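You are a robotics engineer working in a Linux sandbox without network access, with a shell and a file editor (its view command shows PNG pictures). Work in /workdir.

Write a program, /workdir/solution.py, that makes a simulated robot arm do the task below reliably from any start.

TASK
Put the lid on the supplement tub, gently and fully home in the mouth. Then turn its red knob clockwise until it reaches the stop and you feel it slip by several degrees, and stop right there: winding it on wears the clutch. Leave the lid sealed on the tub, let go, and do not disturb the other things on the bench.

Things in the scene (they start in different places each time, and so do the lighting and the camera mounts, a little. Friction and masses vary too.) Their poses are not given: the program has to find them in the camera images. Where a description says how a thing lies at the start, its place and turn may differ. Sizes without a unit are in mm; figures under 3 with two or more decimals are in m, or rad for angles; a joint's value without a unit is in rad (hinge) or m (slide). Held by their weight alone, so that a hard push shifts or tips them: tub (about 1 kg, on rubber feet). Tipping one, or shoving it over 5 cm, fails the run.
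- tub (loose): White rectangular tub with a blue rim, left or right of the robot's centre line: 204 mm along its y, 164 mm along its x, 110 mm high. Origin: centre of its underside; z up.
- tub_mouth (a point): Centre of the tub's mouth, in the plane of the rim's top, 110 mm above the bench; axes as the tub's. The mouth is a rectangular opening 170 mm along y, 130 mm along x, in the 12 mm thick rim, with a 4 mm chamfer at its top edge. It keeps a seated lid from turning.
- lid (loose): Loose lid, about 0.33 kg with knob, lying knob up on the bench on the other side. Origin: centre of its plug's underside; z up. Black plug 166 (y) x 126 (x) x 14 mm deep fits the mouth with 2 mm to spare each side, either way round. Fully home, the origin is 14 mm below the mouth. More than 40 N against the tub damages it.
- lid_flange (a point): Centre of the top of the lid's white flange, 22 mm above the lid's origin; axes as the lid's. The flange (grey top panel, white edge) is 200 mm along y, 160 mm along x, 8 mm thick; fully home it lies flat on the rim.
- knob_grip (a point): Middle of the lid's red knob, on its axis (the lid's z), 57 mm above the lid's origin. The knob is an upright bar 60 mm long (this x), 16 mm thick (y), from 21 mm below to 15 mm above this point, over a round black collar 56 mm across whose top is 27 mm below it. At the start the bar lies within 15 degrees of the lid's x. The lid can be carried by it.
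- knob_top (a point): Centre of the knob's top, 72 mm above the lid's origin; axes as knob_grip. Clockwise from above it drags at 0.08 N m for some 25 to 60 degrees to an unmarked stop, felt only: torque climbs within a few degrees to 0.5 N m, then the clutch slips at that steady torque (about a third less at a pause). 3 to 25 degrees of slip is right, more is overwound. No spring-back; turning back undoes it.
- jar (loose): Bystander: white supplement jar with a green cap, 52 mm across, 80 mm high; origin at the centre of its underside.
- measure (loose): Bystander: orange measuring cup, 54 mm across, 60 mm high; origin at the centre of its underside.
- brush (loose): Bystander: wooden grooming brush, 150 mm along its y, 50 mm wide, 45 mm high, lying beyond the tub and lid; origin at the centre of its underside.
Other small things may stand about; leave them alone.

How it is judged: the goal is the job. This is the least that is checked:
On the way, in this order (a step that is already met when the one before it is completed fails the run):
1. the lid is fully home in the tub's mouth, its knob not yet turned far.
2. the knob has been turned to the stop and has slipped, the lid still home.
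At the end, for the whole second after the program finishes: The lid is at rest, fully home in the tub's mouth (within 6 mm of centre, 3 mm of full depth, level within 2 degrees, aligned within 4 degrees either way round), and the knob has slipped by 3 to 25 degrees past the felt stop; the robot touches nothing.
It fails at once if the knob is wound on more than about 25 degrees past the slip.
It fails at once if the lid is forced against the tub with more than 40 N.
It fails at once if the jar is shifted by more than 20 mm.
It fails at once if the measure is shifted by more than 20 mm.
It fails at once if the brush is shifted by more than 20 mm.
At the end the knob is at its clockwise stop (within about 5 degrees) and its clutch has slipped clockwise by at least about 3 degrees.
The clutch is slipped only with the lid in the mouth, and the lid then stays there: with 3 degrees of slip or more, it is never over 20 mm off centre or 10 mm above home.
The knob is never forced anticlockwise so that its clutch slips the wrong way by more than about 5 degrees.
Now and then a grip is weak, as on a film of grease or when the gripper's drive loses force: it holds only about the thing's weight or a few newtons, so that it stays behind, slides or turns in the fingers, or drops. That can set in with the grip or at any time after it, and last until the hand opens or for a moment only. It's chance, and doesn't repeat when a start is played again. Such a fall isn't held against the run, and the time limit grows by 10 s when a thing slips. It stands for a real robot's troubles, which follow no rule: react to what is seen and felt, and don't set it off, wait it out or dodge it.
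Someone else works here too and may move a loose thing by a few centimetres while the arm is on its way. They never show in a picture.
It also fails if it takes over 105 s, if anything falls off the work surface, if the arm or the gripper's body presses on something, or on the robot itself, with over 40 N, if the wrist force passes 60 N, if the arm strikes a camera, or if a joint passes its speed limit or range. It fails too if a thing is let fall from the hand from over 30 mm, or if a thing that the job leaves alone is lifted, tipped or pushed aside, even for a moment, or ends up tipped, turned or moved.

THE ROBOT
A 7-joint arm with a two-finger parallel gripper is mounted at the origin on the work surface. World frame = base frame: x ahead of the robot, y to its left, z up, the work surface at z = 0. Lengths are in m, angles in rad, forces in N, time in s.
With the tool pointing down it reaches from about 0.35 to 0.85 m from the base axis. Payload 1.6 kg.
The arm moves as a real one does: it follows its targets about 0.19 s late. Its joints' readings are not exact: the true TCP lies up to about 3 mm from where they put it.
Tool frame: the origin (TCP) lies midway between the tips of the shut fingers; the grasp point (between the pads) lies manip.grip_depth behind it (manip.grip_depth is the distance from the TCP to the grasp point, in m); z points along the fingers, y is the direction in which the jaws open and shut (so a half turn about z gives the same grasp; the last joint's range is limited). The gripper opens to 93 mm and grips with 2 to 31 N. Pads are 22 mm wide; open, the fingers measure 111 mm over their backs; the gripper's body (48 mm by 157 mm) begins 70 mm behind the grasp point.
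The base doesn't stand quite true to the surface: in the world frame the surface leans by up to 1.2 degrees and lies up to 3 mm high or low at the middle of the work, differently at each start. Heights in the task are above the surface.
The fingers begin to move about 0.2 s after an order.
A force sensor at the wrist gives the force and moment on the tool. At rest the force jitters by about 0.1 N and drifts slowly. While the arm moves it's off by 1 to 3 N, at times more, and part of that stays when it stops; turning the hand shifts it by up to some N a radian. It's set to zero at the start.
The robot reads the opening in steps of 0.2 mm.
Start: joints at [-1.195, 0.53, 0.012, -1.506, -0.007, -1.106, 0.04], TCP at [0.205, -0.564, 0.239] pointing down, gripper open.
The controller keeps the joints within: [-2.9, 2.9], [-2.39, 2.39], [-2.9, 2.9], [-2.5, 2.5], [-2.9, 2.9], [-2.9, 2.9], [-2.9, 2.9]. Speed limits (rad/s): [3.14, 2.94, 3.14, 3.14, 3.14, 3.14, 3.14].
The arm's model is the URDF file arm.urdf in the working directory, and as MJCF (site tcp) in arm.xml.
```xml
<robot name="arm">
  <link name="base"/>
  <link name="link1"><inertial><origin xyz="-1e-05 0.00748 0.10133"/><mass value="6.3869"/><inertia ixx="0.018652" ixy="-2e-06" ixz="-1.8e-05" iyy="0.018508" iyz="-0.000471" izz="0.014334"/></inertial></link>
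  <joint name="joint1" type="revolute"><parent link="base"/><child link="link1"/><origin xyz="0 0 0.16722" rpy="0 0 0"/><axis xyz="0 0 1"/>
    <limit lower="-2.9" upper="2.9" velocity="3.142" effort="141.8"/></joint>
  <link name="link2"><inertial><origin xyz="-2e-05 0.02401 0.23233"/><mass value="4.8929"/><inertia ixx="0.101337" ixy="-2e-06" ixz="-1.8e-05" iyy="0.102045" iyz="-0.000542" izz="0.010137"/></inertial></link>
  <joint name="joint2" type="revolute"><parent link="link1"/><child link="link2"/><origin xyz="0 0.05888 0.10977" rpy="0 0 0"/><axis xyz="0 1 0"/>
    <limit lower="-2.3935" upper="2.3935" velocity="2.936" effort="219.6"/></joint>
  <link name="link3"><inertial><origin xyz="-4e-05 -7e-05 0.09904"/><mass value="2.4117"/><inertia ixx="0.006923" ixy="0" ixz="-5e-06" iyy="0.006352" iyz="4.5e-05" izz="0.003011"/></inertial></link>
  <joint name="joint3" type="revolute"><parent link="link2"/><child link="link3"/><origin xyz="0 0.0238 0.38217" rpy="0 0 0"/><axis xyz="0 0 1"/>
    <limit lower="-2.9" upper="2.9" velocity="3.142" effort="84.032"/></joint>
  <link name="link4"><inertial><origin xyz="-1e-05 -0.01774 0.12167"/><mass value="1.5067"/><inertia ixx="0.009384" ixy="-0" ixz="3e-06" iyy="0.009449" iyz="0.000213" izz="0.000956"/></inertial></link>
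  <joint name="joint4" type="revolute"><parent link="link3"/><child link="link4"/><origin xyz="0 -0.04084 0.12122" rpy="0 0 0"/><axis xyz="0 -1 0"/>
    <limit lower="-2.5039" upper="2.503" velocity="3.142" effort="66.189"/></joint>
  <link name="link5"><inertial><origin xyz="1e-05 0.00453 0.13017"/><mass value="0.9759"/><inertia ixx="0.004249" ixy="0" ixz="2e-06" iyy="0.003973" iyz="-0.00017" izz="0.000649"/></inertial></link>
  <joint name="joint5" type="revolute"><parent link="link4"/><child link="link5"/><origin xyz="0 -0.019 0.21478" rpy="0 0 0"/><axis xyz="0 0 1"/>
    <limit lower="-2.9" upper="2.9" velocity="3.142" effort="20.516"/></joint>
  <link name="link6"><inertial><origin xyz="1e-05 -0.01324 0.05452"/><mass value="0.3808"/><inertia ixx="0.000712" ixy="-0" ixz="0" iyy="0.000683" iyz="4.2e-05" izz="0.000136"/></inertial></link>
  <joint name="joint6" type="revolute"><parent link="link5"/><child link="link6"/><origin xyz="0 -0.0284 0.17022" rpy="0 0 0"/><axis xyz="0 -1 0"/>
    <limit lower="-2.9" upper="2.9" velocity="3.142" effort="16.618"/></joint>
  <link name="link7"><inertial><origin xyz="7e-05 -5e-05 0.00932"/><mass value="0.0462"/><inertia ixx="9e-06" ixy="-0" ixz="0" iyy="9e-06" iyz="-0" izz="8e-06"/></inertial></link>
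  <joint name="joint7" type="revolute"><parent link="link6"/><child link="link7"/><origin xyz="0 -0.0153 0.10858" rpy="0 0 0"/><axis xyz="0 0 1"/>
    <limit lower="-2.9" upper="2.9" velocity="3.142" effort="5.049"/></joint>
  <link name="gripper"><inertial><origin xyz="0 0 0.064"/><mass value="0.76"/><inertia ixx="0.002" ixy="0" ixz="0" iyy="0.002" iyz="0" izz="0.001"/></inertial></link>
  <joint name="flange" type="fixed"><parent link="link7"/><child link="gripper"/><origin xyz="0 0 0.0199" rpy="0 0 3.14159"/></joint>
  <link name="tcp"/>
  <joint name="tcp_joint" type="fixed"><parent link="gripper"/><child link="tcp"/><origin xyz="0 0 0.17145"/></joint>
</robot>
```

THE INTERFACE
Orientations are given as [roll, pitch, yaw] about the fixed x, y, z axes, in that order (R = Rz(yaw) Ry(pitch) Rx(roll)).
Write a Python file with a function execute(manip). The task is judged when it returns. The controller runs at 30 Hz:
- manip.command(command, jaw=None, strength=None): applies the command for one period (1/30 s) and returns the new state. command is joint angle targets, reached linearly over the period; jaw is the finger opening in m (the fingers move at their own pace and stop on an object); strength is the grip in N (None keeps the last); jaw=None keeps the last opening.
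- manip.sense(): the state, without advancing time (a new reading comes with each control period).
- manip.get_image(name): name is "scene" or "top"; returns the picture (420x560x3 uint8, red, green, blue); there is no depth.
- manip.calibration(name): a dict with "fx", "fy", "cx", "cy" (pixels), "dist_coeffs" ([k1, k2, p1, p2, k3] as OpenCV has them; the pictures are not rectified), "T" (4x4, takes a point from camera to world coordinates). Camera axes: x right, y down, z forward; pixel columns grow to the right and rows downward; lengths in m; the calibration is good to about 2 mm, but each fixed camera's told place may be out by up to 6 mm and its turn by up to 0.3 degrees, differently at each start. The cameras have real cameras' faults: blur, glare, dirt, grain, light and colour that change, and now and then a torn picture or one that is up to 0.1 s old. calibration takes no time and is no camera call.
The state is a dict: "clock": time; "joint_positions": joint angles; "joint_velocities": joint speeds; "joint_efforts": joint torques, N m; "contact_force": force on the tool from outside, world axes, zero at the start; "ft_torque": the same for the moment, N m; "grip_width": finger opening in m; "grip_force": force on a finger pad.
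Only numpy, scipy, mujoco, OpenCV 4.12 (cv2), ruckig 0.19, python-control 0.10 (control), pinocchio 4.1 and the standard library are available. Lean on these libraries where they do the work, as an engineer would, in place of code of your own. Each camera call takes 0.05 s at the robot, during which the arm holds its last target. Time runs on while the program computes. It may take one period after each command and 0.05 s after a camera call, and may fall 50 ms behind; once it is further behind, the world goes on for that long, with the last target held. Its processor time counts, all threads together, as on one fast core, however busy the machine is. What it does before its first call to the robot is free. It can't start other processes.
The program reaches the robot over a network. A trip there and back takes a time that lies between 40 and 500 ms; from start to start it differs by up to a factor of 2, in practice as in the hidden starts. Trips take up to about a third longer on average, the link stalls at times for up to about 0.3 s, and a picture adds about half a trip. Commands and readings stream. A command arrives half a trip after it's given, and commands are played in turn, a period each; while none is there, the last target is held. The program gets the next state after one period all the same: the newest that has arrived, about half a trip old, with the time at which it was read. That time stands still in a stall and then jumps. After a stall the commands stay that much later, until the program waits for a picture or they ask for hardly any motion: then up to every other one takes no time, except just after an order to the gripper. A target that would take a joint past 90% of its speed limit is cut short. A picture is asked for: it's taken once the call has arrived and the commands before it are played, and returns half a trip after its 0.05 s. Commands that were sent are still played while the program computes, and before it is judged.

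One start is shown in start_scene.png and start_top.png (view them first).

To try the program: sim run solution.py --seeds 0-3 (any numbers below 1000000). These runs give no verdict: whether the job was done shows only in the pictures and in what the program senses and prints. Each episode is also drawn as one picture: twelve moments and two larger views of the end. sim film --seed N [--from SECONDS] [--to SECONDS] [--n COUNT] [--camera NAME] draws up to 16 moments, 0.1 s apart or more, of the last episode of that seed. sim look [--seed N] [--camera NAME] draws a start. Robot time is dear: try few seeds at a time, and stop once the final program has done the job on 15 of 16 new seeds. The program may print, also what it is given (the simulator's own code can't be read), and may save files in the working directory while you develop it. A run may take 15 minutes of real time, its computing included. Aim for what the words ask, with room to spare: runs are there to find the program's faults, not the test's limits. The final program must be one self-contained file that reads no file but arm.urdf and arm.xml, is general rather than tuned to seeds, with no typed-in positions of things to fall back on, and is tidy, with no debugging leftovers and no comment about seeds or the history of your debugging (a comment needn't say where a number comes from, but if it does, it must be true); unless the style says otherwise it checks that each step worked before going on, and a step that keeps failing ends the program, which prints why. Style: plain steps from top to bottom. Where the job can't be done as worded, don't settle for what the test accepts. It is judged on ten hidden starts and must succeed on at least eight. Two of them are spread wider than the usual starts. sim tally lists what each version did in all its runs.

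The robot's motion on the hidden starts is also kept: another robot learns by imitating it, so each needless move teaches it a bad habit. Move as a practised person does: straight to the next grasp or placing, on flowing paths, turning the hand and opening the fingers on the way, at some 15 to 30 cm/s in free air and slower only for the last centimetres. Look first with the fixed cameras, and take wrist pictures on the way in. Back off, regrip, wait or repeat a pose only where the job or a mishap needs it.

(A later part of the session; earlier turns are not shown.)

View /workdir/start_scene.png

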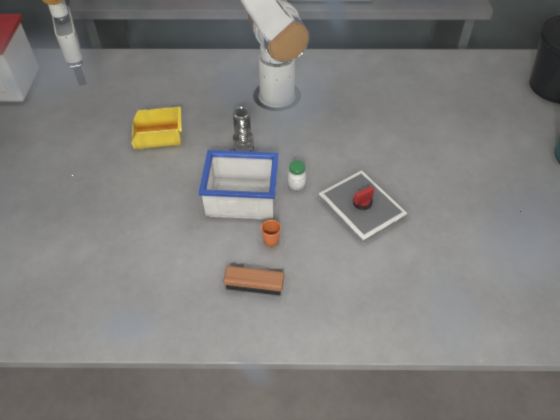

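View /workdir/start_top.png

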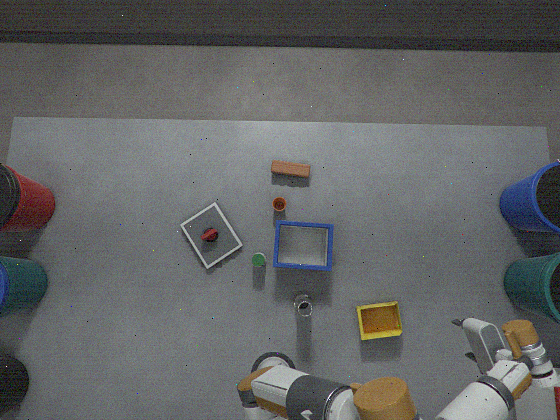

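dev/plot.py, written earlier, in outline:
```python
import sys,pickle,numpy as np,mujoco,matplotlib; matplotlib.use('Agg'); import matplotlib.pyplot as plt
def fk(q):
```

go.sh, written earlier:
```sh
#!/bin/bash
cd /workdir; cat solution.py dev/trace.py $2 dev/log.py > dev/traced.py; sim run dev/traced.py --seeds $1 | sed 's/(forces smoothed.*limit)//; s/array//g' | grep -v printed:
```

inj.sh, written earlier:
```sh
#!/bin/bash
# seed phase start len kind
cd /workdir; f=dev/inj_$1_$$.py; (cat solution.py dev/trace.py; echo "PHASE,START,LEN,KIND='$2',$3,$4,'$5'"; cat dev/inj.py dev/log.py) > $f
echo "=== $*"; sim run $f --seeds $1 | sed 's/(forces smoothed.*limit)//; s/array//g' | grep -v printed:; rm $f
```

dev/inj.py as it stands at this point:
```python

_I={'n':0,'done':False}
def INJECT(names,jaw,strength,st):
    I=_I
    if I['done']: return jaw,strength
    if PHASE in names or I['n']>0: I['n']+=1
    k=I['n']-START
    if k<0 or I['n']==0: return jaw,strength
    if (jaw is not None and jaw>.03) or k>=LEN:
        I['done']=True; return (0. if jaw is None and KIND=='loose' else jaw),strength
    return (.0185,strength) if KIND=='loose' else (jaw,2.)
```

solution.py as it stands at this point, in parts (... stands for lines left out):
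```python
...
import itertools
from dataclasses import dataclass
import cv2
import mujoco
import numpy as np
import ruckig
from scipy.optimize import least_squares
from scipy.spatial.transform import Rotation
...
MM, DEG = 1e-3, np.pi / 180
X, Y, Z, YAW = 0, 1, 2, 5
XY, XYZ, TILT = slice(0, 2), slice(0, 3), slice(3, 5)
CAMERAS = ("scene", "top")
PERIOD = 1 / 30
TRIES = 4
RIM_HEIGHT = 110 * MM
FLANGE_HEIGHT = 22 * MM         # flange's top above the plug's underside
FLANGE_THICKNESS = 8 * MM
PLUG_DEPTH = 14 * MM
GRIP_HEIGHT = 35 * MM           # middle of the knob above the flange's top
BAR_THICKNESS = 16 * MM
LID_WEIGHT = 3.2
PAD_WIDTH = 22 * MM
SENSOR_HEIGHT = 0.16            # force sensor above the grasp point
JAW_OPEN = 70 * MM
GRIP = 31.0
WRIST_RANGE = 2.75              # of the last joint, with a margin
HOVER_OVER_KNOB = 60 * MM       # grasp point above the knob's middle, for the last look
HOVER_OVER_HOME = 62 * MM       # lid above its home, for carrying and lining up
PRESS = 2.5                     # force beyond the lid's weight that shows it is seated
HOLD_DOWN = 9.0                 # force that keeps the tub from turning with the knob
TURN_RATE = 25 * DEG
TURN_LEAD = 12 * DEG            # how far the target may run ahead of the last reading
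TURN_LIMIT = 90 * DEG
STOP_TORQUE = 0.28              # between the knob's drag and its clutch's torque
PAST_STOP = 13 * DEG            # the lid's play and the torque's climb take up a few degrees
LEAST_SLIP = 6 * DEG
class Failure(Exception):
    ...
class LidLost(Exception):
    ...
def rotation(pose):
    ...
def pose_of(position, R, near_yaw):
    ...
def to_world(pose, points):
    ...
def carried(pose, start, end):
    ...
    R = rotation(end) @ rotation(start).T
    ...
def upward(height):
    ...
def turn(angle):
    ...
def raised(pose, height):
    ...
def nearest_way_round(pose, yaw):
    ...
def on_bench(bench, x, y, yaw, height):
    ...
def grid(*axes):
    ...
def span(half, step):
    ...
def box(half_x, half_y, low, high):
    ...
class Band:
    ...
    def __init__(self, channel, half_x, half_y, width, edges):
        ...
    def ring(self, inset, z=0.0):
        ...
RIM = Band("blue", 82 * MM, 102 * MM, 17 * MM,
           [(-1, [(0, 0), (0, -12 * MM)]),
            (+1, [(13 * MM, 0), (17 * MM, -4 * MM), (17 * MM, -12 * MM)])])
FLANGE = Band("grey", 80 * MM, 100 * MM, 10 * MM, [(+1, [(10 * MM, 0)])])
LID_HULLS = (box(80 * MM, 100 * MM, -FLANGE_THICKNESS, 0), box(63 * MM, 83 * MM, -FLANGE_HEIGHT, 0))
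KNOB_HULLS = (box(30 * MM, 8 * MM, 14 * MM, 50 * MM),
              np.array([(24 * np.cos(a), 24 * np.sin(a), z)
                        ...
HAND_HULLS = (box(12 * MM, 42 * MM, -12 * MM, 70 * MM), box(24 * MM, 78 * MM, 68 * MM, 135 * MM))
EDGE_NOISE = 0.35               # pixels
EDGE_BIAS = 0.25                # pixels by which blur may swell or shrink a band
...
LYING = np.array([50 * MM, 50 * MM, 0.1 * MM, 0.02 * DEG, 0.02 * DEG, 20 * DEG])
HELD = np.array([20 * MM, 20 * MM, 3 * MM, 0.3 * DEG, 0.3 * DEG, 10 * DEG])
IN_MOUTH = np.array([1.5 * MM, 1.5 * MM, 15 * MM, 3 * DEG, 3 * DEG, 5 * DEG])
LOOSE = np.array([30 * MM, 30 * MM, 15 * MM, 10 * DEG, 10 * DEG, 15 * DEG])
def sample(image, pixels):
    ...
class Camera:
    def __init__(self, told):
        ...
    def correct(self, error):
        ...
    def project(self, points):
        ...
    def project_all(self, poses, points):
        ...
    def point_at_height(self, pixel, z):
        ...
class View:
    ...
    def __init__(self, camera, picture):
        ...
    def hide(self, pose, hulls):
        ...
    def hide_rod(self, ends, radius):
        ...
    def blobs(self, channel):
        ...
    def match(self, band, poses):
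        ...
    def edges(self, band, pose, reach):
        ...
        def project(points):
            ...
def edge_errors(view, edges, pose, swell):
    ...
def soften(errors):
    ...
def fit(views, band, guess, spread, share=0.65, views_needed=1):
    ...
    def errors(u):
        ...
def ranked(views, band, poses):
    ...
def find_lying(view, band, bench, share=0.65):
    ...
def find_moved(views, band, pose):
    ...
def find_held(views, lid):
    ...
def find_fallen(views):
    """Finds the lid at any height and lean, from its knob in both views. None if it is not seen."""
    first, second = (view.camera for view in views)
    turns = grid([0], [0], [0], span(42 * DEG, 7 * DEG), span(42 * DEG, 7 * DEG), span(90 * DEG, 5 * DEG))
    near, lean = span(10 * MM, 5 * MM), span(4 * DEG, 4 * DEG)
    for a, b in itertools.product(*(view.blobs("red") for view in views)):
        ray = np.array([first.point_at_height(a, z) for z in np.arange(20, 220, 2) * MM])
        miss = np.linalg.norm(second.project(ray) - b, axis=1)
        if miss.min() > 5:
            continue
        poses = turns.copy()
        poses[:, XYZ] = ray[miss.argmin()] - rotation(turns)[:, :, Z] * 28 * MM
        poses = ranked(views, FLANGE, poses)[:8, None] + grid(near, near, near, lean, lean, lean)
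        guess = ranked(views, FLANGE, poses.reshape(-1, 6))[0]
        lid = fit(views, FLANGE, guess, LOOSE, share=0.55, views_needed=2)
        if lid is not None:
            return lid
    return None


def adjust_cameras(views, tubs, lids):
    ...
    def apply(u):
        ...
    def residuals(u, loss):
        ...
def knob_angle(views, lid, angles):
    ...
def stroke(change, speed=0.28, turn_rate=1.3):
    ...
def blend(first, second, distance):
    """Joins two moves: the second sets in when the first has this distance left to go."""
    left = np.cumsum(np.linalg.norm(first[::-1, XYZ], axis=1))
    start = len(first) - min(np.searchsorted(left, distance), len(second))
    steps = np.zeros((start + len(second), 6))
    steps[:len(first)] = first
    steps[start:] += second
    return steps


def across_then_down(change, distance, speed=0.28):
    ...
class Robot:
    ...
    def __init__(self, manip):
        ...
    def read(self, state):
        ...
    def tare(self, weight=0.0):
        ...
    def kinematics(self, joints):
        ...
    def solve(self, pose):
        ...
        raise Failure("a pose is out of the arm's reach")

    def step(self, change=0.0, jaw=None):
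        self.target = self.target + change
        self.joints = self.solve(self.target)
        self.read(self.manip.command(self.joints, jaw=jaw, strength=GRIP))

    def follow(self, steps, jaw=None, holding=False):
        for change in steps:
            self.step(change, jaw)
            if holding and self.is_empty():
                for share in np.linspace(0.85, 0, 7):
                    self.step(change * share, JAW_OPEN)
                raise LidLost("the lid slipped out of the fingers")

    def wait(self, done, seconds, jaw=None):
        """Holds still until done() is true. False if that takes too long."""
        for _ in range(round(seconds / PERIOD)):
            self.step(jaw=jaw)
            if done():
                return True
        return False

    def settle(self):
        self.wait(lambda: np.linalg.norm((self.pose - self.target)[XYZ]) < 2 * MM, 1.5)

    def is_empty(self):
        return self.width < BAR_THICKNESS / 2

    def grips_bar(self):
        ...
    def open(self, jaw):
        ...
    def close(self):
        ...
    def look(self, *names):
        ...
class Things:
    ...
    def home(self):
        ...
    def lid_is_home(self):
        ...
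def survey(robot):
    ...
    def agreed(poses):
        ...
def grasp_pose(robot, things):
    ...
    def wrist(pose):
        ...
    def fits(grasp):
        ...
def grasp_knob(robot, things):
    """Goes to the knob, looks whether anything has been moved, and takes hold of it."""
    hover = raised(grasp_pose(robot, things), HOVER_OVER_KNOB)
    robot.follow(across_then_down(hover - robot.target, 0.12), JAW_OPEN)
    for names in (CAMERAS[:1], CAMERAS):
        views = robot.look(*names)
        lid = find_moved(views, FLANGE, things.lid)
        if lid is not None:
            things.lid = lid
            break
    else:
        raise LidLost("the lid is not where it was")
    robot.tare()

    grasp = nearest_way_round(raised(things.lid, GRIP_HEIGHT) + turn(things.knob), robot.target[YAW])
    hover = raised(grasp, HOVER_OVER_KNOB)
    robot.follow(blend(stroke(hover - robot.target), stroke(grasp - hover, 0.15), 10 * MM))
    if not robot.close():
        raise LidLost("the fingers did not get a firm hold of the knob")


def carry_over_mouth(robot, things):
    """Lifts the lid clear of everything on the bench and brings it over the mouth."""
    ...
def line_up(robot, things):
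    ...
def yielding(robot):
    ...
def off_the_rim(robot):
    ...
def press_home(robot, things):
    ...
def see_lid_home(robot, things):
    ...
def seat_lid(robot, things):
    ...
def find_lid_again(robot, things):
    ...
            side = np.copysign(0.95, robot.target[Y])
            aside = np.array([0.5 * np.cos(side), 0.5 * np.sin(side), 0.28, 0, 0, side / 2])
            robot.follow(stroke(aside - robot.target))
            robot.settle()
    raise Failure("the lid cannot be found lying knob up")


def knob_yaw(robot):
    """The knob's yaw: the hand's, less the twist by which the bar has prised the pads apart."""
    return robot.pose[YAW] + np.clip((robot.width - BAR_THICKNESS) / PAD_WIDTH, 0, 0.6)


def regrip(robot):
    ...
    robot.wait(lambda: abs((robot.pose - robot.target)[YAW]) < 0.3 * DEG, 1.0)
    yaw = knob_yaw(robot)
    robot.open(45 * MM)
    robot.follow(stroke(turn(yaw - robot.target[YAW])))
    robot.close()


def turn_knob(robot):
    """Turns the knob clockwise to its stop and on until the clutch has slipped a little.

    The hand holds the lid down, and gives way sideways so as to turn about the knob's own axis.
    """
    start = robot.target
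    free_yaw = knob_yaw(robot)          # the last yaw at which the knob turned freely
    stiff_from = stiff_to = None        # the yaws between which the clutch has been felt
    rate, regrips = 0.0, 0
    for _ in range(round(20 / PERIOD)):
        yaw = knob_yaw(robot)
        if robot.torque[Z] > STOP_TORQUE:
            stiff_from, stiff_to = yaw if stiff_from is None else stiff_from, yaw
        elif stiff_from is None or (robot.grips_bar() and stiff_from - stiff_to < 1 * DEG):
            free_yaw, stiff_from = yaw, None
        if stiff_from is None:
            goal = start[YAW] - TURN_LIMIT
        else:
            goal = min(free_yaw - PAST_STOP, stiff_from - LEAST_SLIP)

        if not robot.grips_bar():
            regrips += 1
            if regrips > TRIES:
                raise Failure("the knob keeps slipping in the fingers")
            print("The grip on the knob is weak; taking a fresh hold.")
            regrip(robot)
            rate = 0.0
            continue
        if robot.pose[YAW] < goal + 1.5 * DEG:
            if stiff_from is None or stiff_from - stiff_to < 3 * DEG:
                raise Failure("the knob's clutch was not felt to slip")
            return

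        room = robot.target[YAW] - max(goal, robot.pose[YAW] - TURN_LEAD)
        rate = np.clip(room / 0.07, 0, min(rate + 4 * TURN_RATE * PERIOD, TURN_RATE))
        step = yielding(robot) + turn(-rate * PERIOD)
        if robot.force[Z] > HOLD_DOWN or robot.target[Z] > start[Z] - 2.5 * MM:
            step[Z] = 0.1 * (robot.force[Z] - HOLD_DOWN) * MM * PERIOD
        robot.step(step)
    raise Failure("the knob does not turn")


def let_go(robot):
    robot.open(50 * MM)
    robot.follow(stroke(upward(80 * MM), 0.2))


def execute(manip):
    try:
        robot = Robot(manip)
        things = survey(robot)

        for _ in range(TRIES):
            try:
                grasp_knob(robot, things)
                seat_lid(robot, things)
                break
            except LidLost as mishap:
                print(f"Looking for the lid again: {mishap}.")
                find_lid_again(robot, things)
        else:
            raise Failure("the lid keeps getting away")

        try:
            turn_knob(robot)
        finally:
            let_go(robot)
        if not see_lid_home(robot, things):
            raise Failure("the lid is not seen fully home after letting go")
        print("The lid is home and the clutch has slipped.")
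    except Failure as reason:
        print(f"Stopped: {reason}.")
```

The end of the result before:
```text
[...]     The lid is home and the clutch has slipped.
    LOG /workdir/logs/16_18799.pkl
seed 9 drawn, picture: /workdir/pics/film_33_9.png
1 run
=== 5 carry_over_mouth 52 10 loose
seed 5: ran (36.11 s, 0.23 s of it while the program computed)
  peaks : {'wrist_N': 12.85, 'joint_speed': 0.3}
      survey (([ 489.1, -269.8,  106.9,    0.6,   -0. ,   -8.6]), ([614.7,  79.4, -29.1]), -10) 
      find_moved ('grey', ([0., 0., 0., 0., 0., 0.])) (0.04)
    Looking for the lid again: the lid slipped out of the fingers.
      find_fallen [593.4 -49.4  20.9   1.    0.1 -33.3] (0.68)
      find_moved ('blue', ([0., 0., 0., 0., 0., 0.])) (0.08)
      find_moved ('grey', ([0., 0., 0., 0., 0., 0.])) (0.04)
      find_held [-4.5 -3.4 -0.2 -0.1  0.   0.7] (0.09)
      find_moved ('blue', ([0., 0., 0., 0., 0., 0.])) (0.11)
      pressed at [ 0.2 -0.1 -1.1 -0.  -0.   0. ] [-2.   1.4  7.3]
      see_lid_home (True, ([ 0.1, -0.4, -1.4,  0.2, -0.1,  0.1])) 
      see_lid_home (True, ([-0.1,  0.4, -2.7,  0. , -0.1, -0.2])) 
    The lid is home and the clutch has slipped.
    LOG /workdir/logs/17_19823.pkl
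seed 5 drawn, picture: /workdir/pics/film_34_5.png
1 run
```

```bash
cd /workdir; python dev/plot.py 11 99 logs/15_17976.pkl logs/16_18799.pkl; dev/inj.sh 5 carry_over_mouth 66 10 loose; dev/inj.sh 4 carry_over_mouth 62 10 loose;  dev/inj.sh 6 press_home 6 10 loose
```

View /workdir/pics/plot.png

```text
=== 5 carry_over_mouth 66 10 loose
seed 5: ran (33.92 s, 0.29 s of it while the program computed)
  peaks : {'wrist_N': 14.25, 'joint_speed': 0.25}
      survey (([ 489.1, -269.8,  106.9,    0.6,   -0. ,   -8.6]), ([614.7,  79.4, -29.1]), -10) 
      find_moved ('grey', ([0., 0., 0., 0., 0., 0.])) (0.04)
    Looking for the lid again: the lid slipped out of the fingers.
      find_fallen [ 490.6 -254.4  122.3    5.5   -0.7   -7.9] (0.67)
      find_moved ('blue', ([0., 0., 0., 0., 0., 0.])) (0.07)
      find_moved ('grey', ([0., 0., 0., 0., 0., 0.])) (0.04)
      find_held [-2.  -4.4 -0.9 -0.1  0.  -0.1] (0.07)
      find_moved ('blue', ([0., 0., 0., 0., 0., 0.])) (0.09)
      pressed at [ 0.2 -0.  -1.4 -0.  -0.   0. ] [-1.9  1.2  5.9]
      see_lid_home (True, ([ 0. , -0.2, -1.7,  0.2, -0. ,  0.3])) 
      see_lid_home (True, ([-0.1,  0.3, -1.8,  0.1, -0.1, -0.3])) 
    The lid is home and the clutch has slipped.
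    LOG /workdir/logs/18_20914.pkl
seed 5 drawn, picture: /workdir/pics/film_35_5.png
1 run
=== 4 carry_over_mouth 62 10 loose
seed 4: ran (33.13 s, 0.37 s of it while the program computed)
  peaks : {'wrist_N': 12.55, 'joint_speed': 0.17}
      survey (([574.3, 191.5, 111.5,   0.1,   0.2, -16.8]), ([ 546. , -193.5,  -13.1]), 2) 
      find_moved ('grey', ([0., 0., 0., 0., 0., 0.])) (0.05)
    Looking for the lid again: the lid slipped out of the fingers.
      find_fallen [571.5 121.7 132.7  -0.2   0.4 -12.5] (0.67)
      find_moved ('blue', ([0., 0., 0., 0., 0., 0.])) (0.05)
      find_moved ('grey', ([0., 0., 0., 0., 0., 0.])) (0.04)
      find_held [ 0.1 -1.2 -0.3  0.1  0.   0.1] (0.06)
      find_moved ('blue', ([0., 0., 0., 0., 0., 0.])) (0.06)
      pressed at [ 0.2  0.  -0.9  0.  -0.   0. ] [-2.4  0.2  5.5]
      see_lid_home (True, ([ 0.1,  0.6, -1.5, -0.2, -0. ,  0.1])) 
      see_lid_home (True, ([ 0.1,  0.4, -1.6, -0.4,  0.2, -1.2])) 
    The lid is home and the clutch has slipped.
    LOG /workdir/logs/19_21986.pkl
seed 4 drawn, picture: /workdir/pics/film_36_4.png
1 run
=== 6 press_home 6 10 loose
seed 6: stopped at 11.34 s: the force at the wrist passed 60 N (11.34 s, 0.12 s of it while the program computed)
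  peaks : {'wrist_N': 60.04, 'joint_speed': 0.17}
      survey (([545.3, 183. , 112.5,   0.5,   0.4,  -4.8]), ([ 581.5, -185.6,   -6.7]), 12) 
      find_moved ('grey', ([0., 0., 0., 0., 0., 0.])) (0.02)
      find_held [ 0.6 -3.4  0.5 -0.1 -0.1  0.4] (0.06)
      find_moved ('blue', ([0., 0., 0., 0., 0., 0.])) (0.07)
seed 6 drawn, picture: /workdir/pics/film_37_6.png
1 run
```

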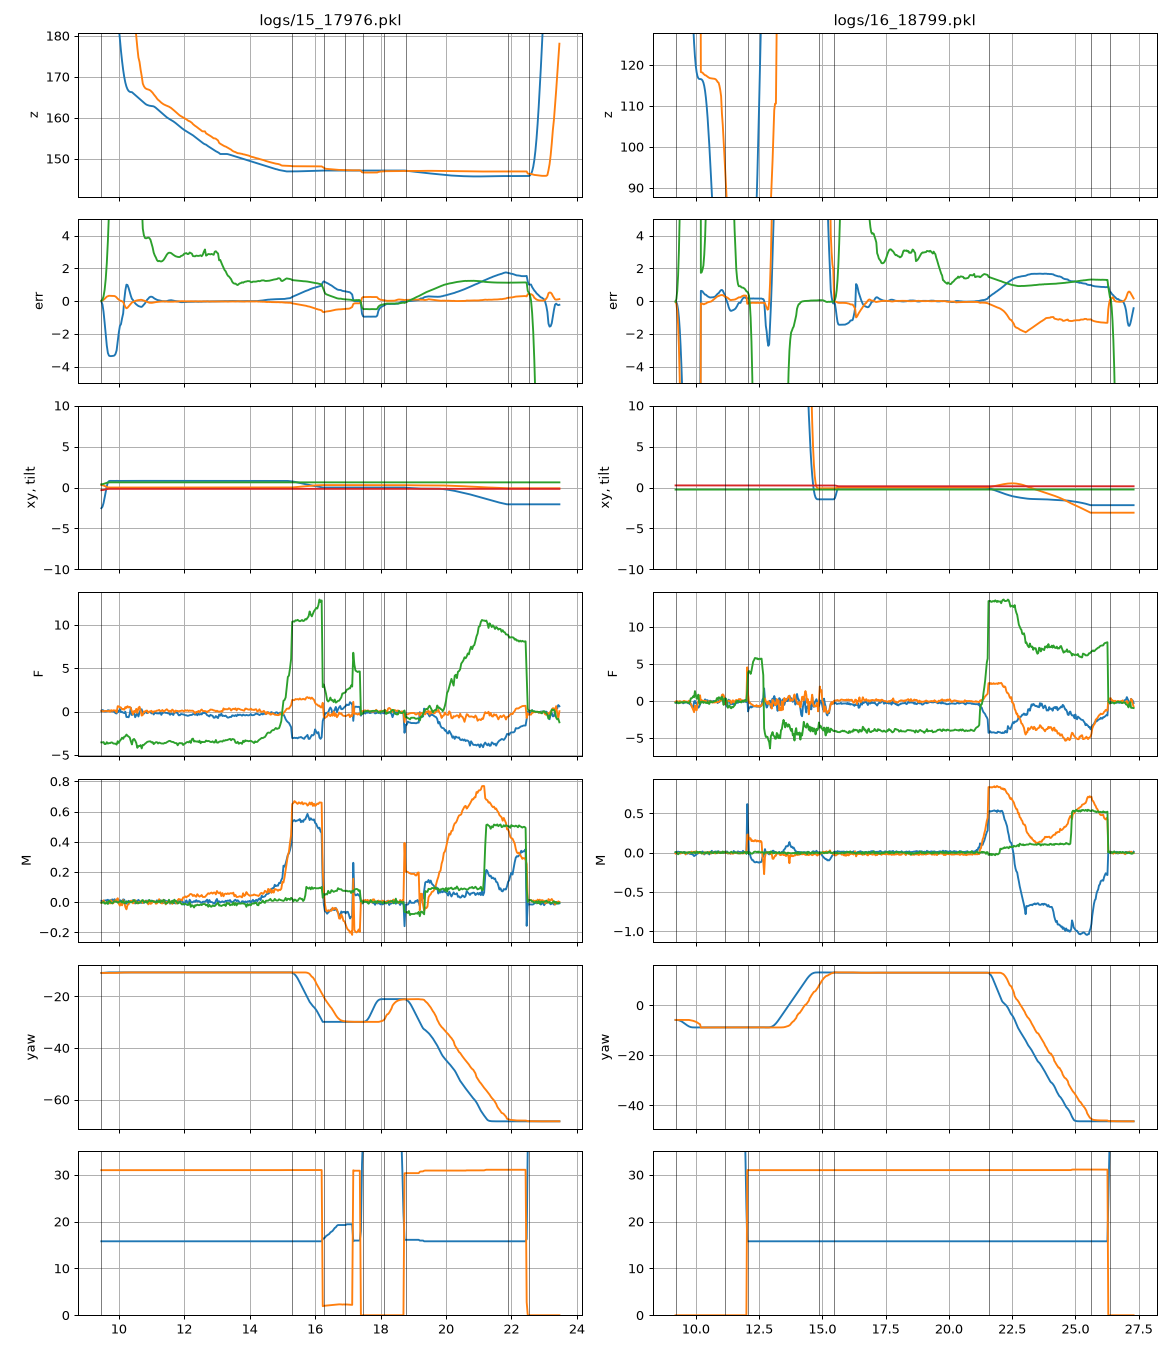

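```bash
cd /workdir; python - <<'E'
import sys; sys.path.insert(0,'dev')
import plot,numpy as np
for f,t in(('5_7373',3.3),('6_7374',4.0),('11_11818',3.7),('13_11874',5.1),('0_4684',3.1)):
    L,c,p,g=plot.load(f'logs/{f}.pkl'); k=L['ims'][2][1]; i=np.searchsorted(g('clock'),t); goal=c[k-1,:3]-[0,0,60]
    print(f,'dist at move',np.linalg.norm(p[i,:3]-goal).round(),(p[i,:3]-goal).round(),'look at',g('clock')[k-1],'first step',g('clock')[0])
E
python - <<'E'
s=open('/workdir/solution.py').read()
def rep(a,b):
    global s
    assert s.count(a)==1,a
    s=s.replace(a,b)
def between(a,b,new):
    global s
    i,j=s.index(a),s.index(b); s=s[:i]+new+s[j:]
rep("poses)[:8, None]","poses)[:5, None]")
rep('''        self.read(self.manip.command(self.joints, jaw=jaw, strength=GRIP))
''','''        self.read(self.manip.command(self.joints, jaw=jaw, strength=None if jaw is None else GRIP))
''')
between("    def follow(","    def settle(",'''    def follow(self, steps, jaw=None, holding=False):
        for i, change in enumerate(steps):
            self.step(change, None if i else jaw)
            if holding and self.is_empty():
                for share in np.linspace(0.8, 0, 5):
                    self.step(change * share, JAW_OPEN)
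                raise LidLost("the lid slipped out of the fingers")

    def wait(self, done, seconds, jaw=None):
        """Holds still until done() is true. False if that takes too long."""
        for i in range(round(seconds / PERIOD)):
            self.step(jaw=None if i else jaw)
            if done():
                return True
        return False

''')
between("    def open(","    def look(",'''    def is_open(self):
        return self.width > BAR_THICKNESS + 12 * MM and self.grip < 0.5

    def open(self, jaw):
        if not self.wait(self.is_open, 3.0, jaw):
            raise Failure("the fingers do not open")

    def close(self):
        """Shuts the fingers. True if they hold the bar firmly, flat between the pads."""
        self.wait(lambda: self.grip > 0.5 or self.is_empty(), 3.0, jaw=0.0)
        return self.wait(self.grips_bar, 0.6)

''')
rep('''    if not robot.close():
        raise LidLost("the fingers did not get a firm hold of the knob")
''','''    if not robot.close():
        print("The grip on the knob is weak; taking a fresh hold.")
        robot.open(JAW_OPEN)
        if not robot.close():
            raise LidLost("the fingers did not get a firm hold of the knob")
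''')
between("def knob_yaw","def let_go",'''class Knob:
    """Keeps track of the knob's yaw, and of where its stop and its clutch have been felt."""

    def __init__(self, robot):
        self.robot = robot
        self.yaw = self.start = self.last_free = robot.pose[YAW]
        self.first_stiff = self.last_stiff = None

    def feel(self):
        robot = self.robot
        if robot.grip < 0.5:
            return
        # In a weak grip the bar lags behind the hand and prises the pads apart.
        self.yaw = robot.pose[YAW] + np.clip((robot.width - BAR_THICKNESS) / PAD_WIDTH, 0, 0.6)
        if robot.torque[Z] > STOP_TORQUE:
            self.last_stiff = self.yaw
            if self.first_stiff is None:
                self.first_stiff = self.yaw
        elif self.first_stiff is None or (robot.grips_bar() and self.stiff_for() < 1 * DEG):
            self.last_free, self.first_stiff = self.yaw, None

    def stiff_for(self):
        return 0.0 if self.first_stiff is None else self.first_stiff - self.last_stiff

    def goal(self):
        if self.first_stiff is None:
            return self.start - TURN_LIMIT
        return min(self.last_free - PAST_STOP, self.first_stiff - LEAST_SLIP)


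def regrip(robot, things, knob):
    """Opens the fingers, squares them to the knob and takes a fresh hold of its middle."""
    def released():
        knob.feel()
        return robot.grip < 0.5

    robot.wait(released, 2.0, jaw=50 * MM)
    robot.open(50 * MM)
    height = raised(things.home(), GRIP_HEIGHT)[Z]
    robot.follow(stroke(upward(height - robot.target[Z]) + turn(knob.yaw - robot.target[YAW]), 0.1))
    robot.close()


def turn_knob(robot, things):
    """Turns the knob clockwise to its stop and on until the clutch has slipped a little.

    The hand holds the lid down, and gives way sideways so as to turn about the knob's own axis.
    """
    knob = Knob(robot)
    for _ in range(TRIES):
        lowest, rate = robot.target[Z] - 3 * MM, 0.0
        for _ in range(round(10 / PERIOD)):
            knob.feel()
            if not robot.grips_bar():
                break
            if robot.pose[YAW] < knob.goal() + 1.5 * DEG:
                if knob.stiff_for() < 3 * DEG:
                    raise Failure("the knob's clutch was not felt to slip")
                return
            room = robot.target[YAW] - max(knob.goal(), robot.pose[YAW] - TURN_LEAD)
            rate = np.clip(room / 0.07, 0, min(rate + 4 * TURN_RATE * PERIOD, TURN_RATE))
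            step = yielding(robot) + turn(-rate * PERIOD)
            step[Z] = max(0.1 * (robot.force[Z] - HOLD_DOWN) * MM * PERIOD, lowest - robot.target[Z])
            robot.step(step)
        else:
            raise Failure("the knob does not turn")
        print("The grip on the knob is weak; taking a fresh hold.")
        regrip(robot, things, knob)
    raise Failure("the knob keeps slipping in the fingers")


''')
rep("            turn_knob(robot)\n","            turn_knob(robot, things)\n")
open('/workdir/solution.py','w').write(s)
E
cat >> dev/trace.py <<'E'
def _tk():
    K=Knob.__init__; box_=[]
    def init(s,r): K(s,r); box_.append(s)
    Knob.__init__=init
    f=let_go
    def lg(robot):
        k=box_[-1]; print('  knob: free for %.1f, stiff for %.1f, target past free %.1f, torque %.2f'%((k.start-k.last_free)/DEG,k.stiff_for()/DEG,(k.last_free-robot.target[YAW])/DEG,robot.torque[Z])); f(robot)
    globals()['let_go']=lg
_tk()
E
sed -i 's/    return (.0185,strength)/    return (.0185,strength)/; s/I\[.done.\]=True; return (0. if jaw is None and KIND==.loose. else jaw),strength/I["done"]=True; return (0. if jaw is None and KIND=="loose" else jaw),31./' dev/inj.py
cat > dev/fake_tub.py <<'E'

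_sv=survey
def survey(robot):
    t=_sv(robot); s=np.sign(t.tub[1]); t.tub=t.tub+np.array([.028*s,.02,0,0,0,.1]); return t
E
dev/inj.sh 7 turn_knob 66 999 weak; dev/inj.sh 4 close 1 999 weak; dev/inj.sh 6 press_home 1 999 weak; dev/go.sh 11-12 dev/fake_tub.py
```

```text
5_7373 dist at move 136.0 [ -5.  -6. 135.] look at 3.4583 first step 0.75
6_7374 dist at move 256.0 [ -56. -158.  194.] look at 4.675 first step 0.7917
11_11818 dist at move 62.0 [ 0. -0. 62.] look at 3.6667 first step 0.9333
13_11874 dist at move 62.0 [ 0.  1. 62.] look at 5.0917 first step 1.15
0_4684 dist at move 158.0 [-23. -27. 154.] look at 3.3167 first step 0.7167
=== 7 turn_knob 66 999 weak
seed 7: ran (28.12 s)
  peaks : {'wrist_N': 13.21, 'joint_speed': 0.23}
      survey (([ 525.1, -175.6,  109.1,    0.4,   -0.3,  -10.9]), ([539.2, 308. ,  68.4]), 0) 
      find_moved ('grey', ([0., 0., 0., 0., 0., 0.])) (0.04)
      find_held [-3.3  0.2  2.4 -0.2 -0.2 -0.2] (0.09)
      find_moved ('blue', ([0., 0., 0., 0., 0., 0.])) (0.10)
      pressed at [ 0.2 -0.1 -1.5 -0.  -0.  -0. ] [-2.1  0.6  7.1]
      see_lid_home (True, ([ 0. , -0.5, -2.1,  0.5, -0.3, -0.1])) 
    The grip on the knob is weak; taking a fresh hold.
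      knob: free for 40.6, stiff for 4.2, target past free 13.0, torque 0.45
      see_lid_home (False, ([ 0. ,  0. , -1.6,  0.5, -0.3, -5.5])) 
    Stopped: the lid is not seen fully home after letting go.
    LOG /workdir/logs/20_23602.pkl
seed 7 drawn, picture: /workdir/pics/film_38_7.png
1 run
=== 4 close 1 999 weak
seed 4: ran (25.92 s, 0.1 s of it while the program computed)
  peaks : {'wrist_N': 11.81, 'joint_speed': 0.18}
      survey (([574.3, 191.5, 111.5,   0.1,   0.2, -16.8]), ([ 546. , -193.5,  -13.1]), 2) 
      find_moved ('grey', ([0., 0., 0., 0., 0., 0.])) (0.04)
    The grip on the knob is weak; taking a fresh hold.
      find_held [ 2.6 -1.9  1.9 -0.   0.   0.2] (0.06)
      find_moved ('blue', ([0., 0., 0., 0., 0., 0.])) (0.06)
      pressed at [ 0.3  0.  -0.9  0.  -0.1 -0. ] [-2.2 -0.   6.5]
      see_lid_home (True, ([ 0.1,  0.6, -1.4, -0.2,  0.1,  0.2])) 
      knob: free for 46.7, stiff for 10.8, target past free 13.0, torque 0.51
      see_lid_home (True, ([-0.1, -0.2, -0.9, -0.3,  0.3, -1.1])) 
    The lid is home and the clutch has slipped.
    LOG /workdir/logs/21_24428.pkl
seed 4 drawn, picture: /workdir/pics/film_39_4.png
1 run
=== 6 press_home 1 999 weak
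seed 6: ran (24.93 s, 0.12 s of it while the program computed)
  peaks : {'wrist_N': 12.22, 'joint_speed': 0.17}
      survey (([545.3, 183. , 112.5,   0.5,   0.4,  -4.8]), ([ 581.5, -185.6,   -6.7]), 12) 
      find_moved ('grey', ([0., 0., 0., 0., 0., 0.])) (0.05)
      find_held [ 0.6 -3.5  0.5 -0.1 -0.1  0.4] (0.05)
      find_moved ('blue', ([0., 0., 0., 0., 0., 0.])) (0.06)
      pressed at [ 0.2  0.1  0.2  0.  -0.   0. ] [-1.4  0.1  3.6]
      see_lid_home (True, ([ 0.4,  0.7, -0.8,  0. , -0.5,  0.7])) 
    The grip on the knob is weak; taking a fresh hold.
      knob: free for 56.1, stiff for 11.2, target past free 13.0, torque 0.51
      see_lid_home (True, ([ 0.5,  1.4, -1.3, -0.2,  0.1, -0.3])) 
    The lid is home and the clutch has slipped.
    LOG /workdir/logs/22_25251.pkl
seed 6 drawn, picture: /workdir/pics/film_40_6.png
1 run
seed 11: ran (25.17 s, 0.15 s of it while the program computed)
  peaks : {'wrist_N': 17.25, 'joint_speed': 0.22}
      survey (([414.9, 179.7, 108.9,  -0.1,  -0.2, -18.7]), ([ 443.2, -102.7,  -56.5]), -2) 
      find_moved ('grey', ([0., 0., 0., 0., 0., 0.])) (0.04)
      find_held [-4.6 -3.9 -0.  -0.1 -0.1  0.5] (0.08)
      find_moved ('blue', ([-27.9, -20.1,   0. ,  -0. ,  -0. ,  -6.1])) (0.11)
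    The tub has been moved by 34 mm.
      find_held [ 0.3  0.3 -0.4 -0.  -0.1  0.1] (0.05)
      find_moved ('blue', ([0., 0., 0., 0., 0., 0.])) (0.08)
      pressed at [ 0.2  0.1 -1.4 -0.  -0.   0. ] [-3.  -0.6  8.6]
      see_lid_home (True, ([-0.1, -0. , -1. , -0.3, -0.3,  0.1])) 
      knob: free for 42.5, stiff for 11.0, target past free 13.0, torque 0.50
      see_lid_home (True, ([-0. ,  0.3, -1.2, -0.4, -0.4, -1.1])) 
    The lid is home and the clutch has slipped.
    LOG /workdir/logs/23_26124.pkl
seed 12: ran (26.69 s)
  peaks : {'wrist_N': 14.29, 'joint_speed': 0.22}
      survey (([ 526.5, -196.8,  111.6,   -0.6,   -0.5,  -13. ]), ([521.4, 210.7, -15.6]), -8) 
      find_moved ('grey', ([0., 0., 0., 0., 0., 0.])) (0.05)
      find_held [-2.5  2.5 -1.1 -0.  -0.1  0.4] (0.07)
      find_moved ('blue', ([ 27.7, -19.3,  -0. ,   0. ,  -0. ,  -6.1])) (0.08)
    The tub has been moved by 34 mm.
      find_held [-0.8 -0.4 -0.2 -0.  -0.  -0.1] (0.05)
      find_moved ('blue', ([0., 0., 0., 0., 0., 0.])) (0.06)
      pressed at [ 0.1 -0.1 -0.8 -0.  -0.   0. ] [-2.3  1.3  6.5]
      see_lid_home (True, ([-0. , -0.2, -1.3, -0. , -0.4,  0.1])) 
      knob: free for 35.2, stiff for 11.2, target past free 13.0, torque 0.49
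      see_lid_home (True, ([-0.1,  0.2, -1.9, -0.1, -0.5, -0.5])) 
    The lid is home and the clutch has slipped.
    LOG /workdir/logs/24_26125.pkl
seed 11 drawn, picture: /workdir/pics/film_42_11.png
seed 12 drawn, picture: /workdir/pics/film_42_12.png
2 run
```

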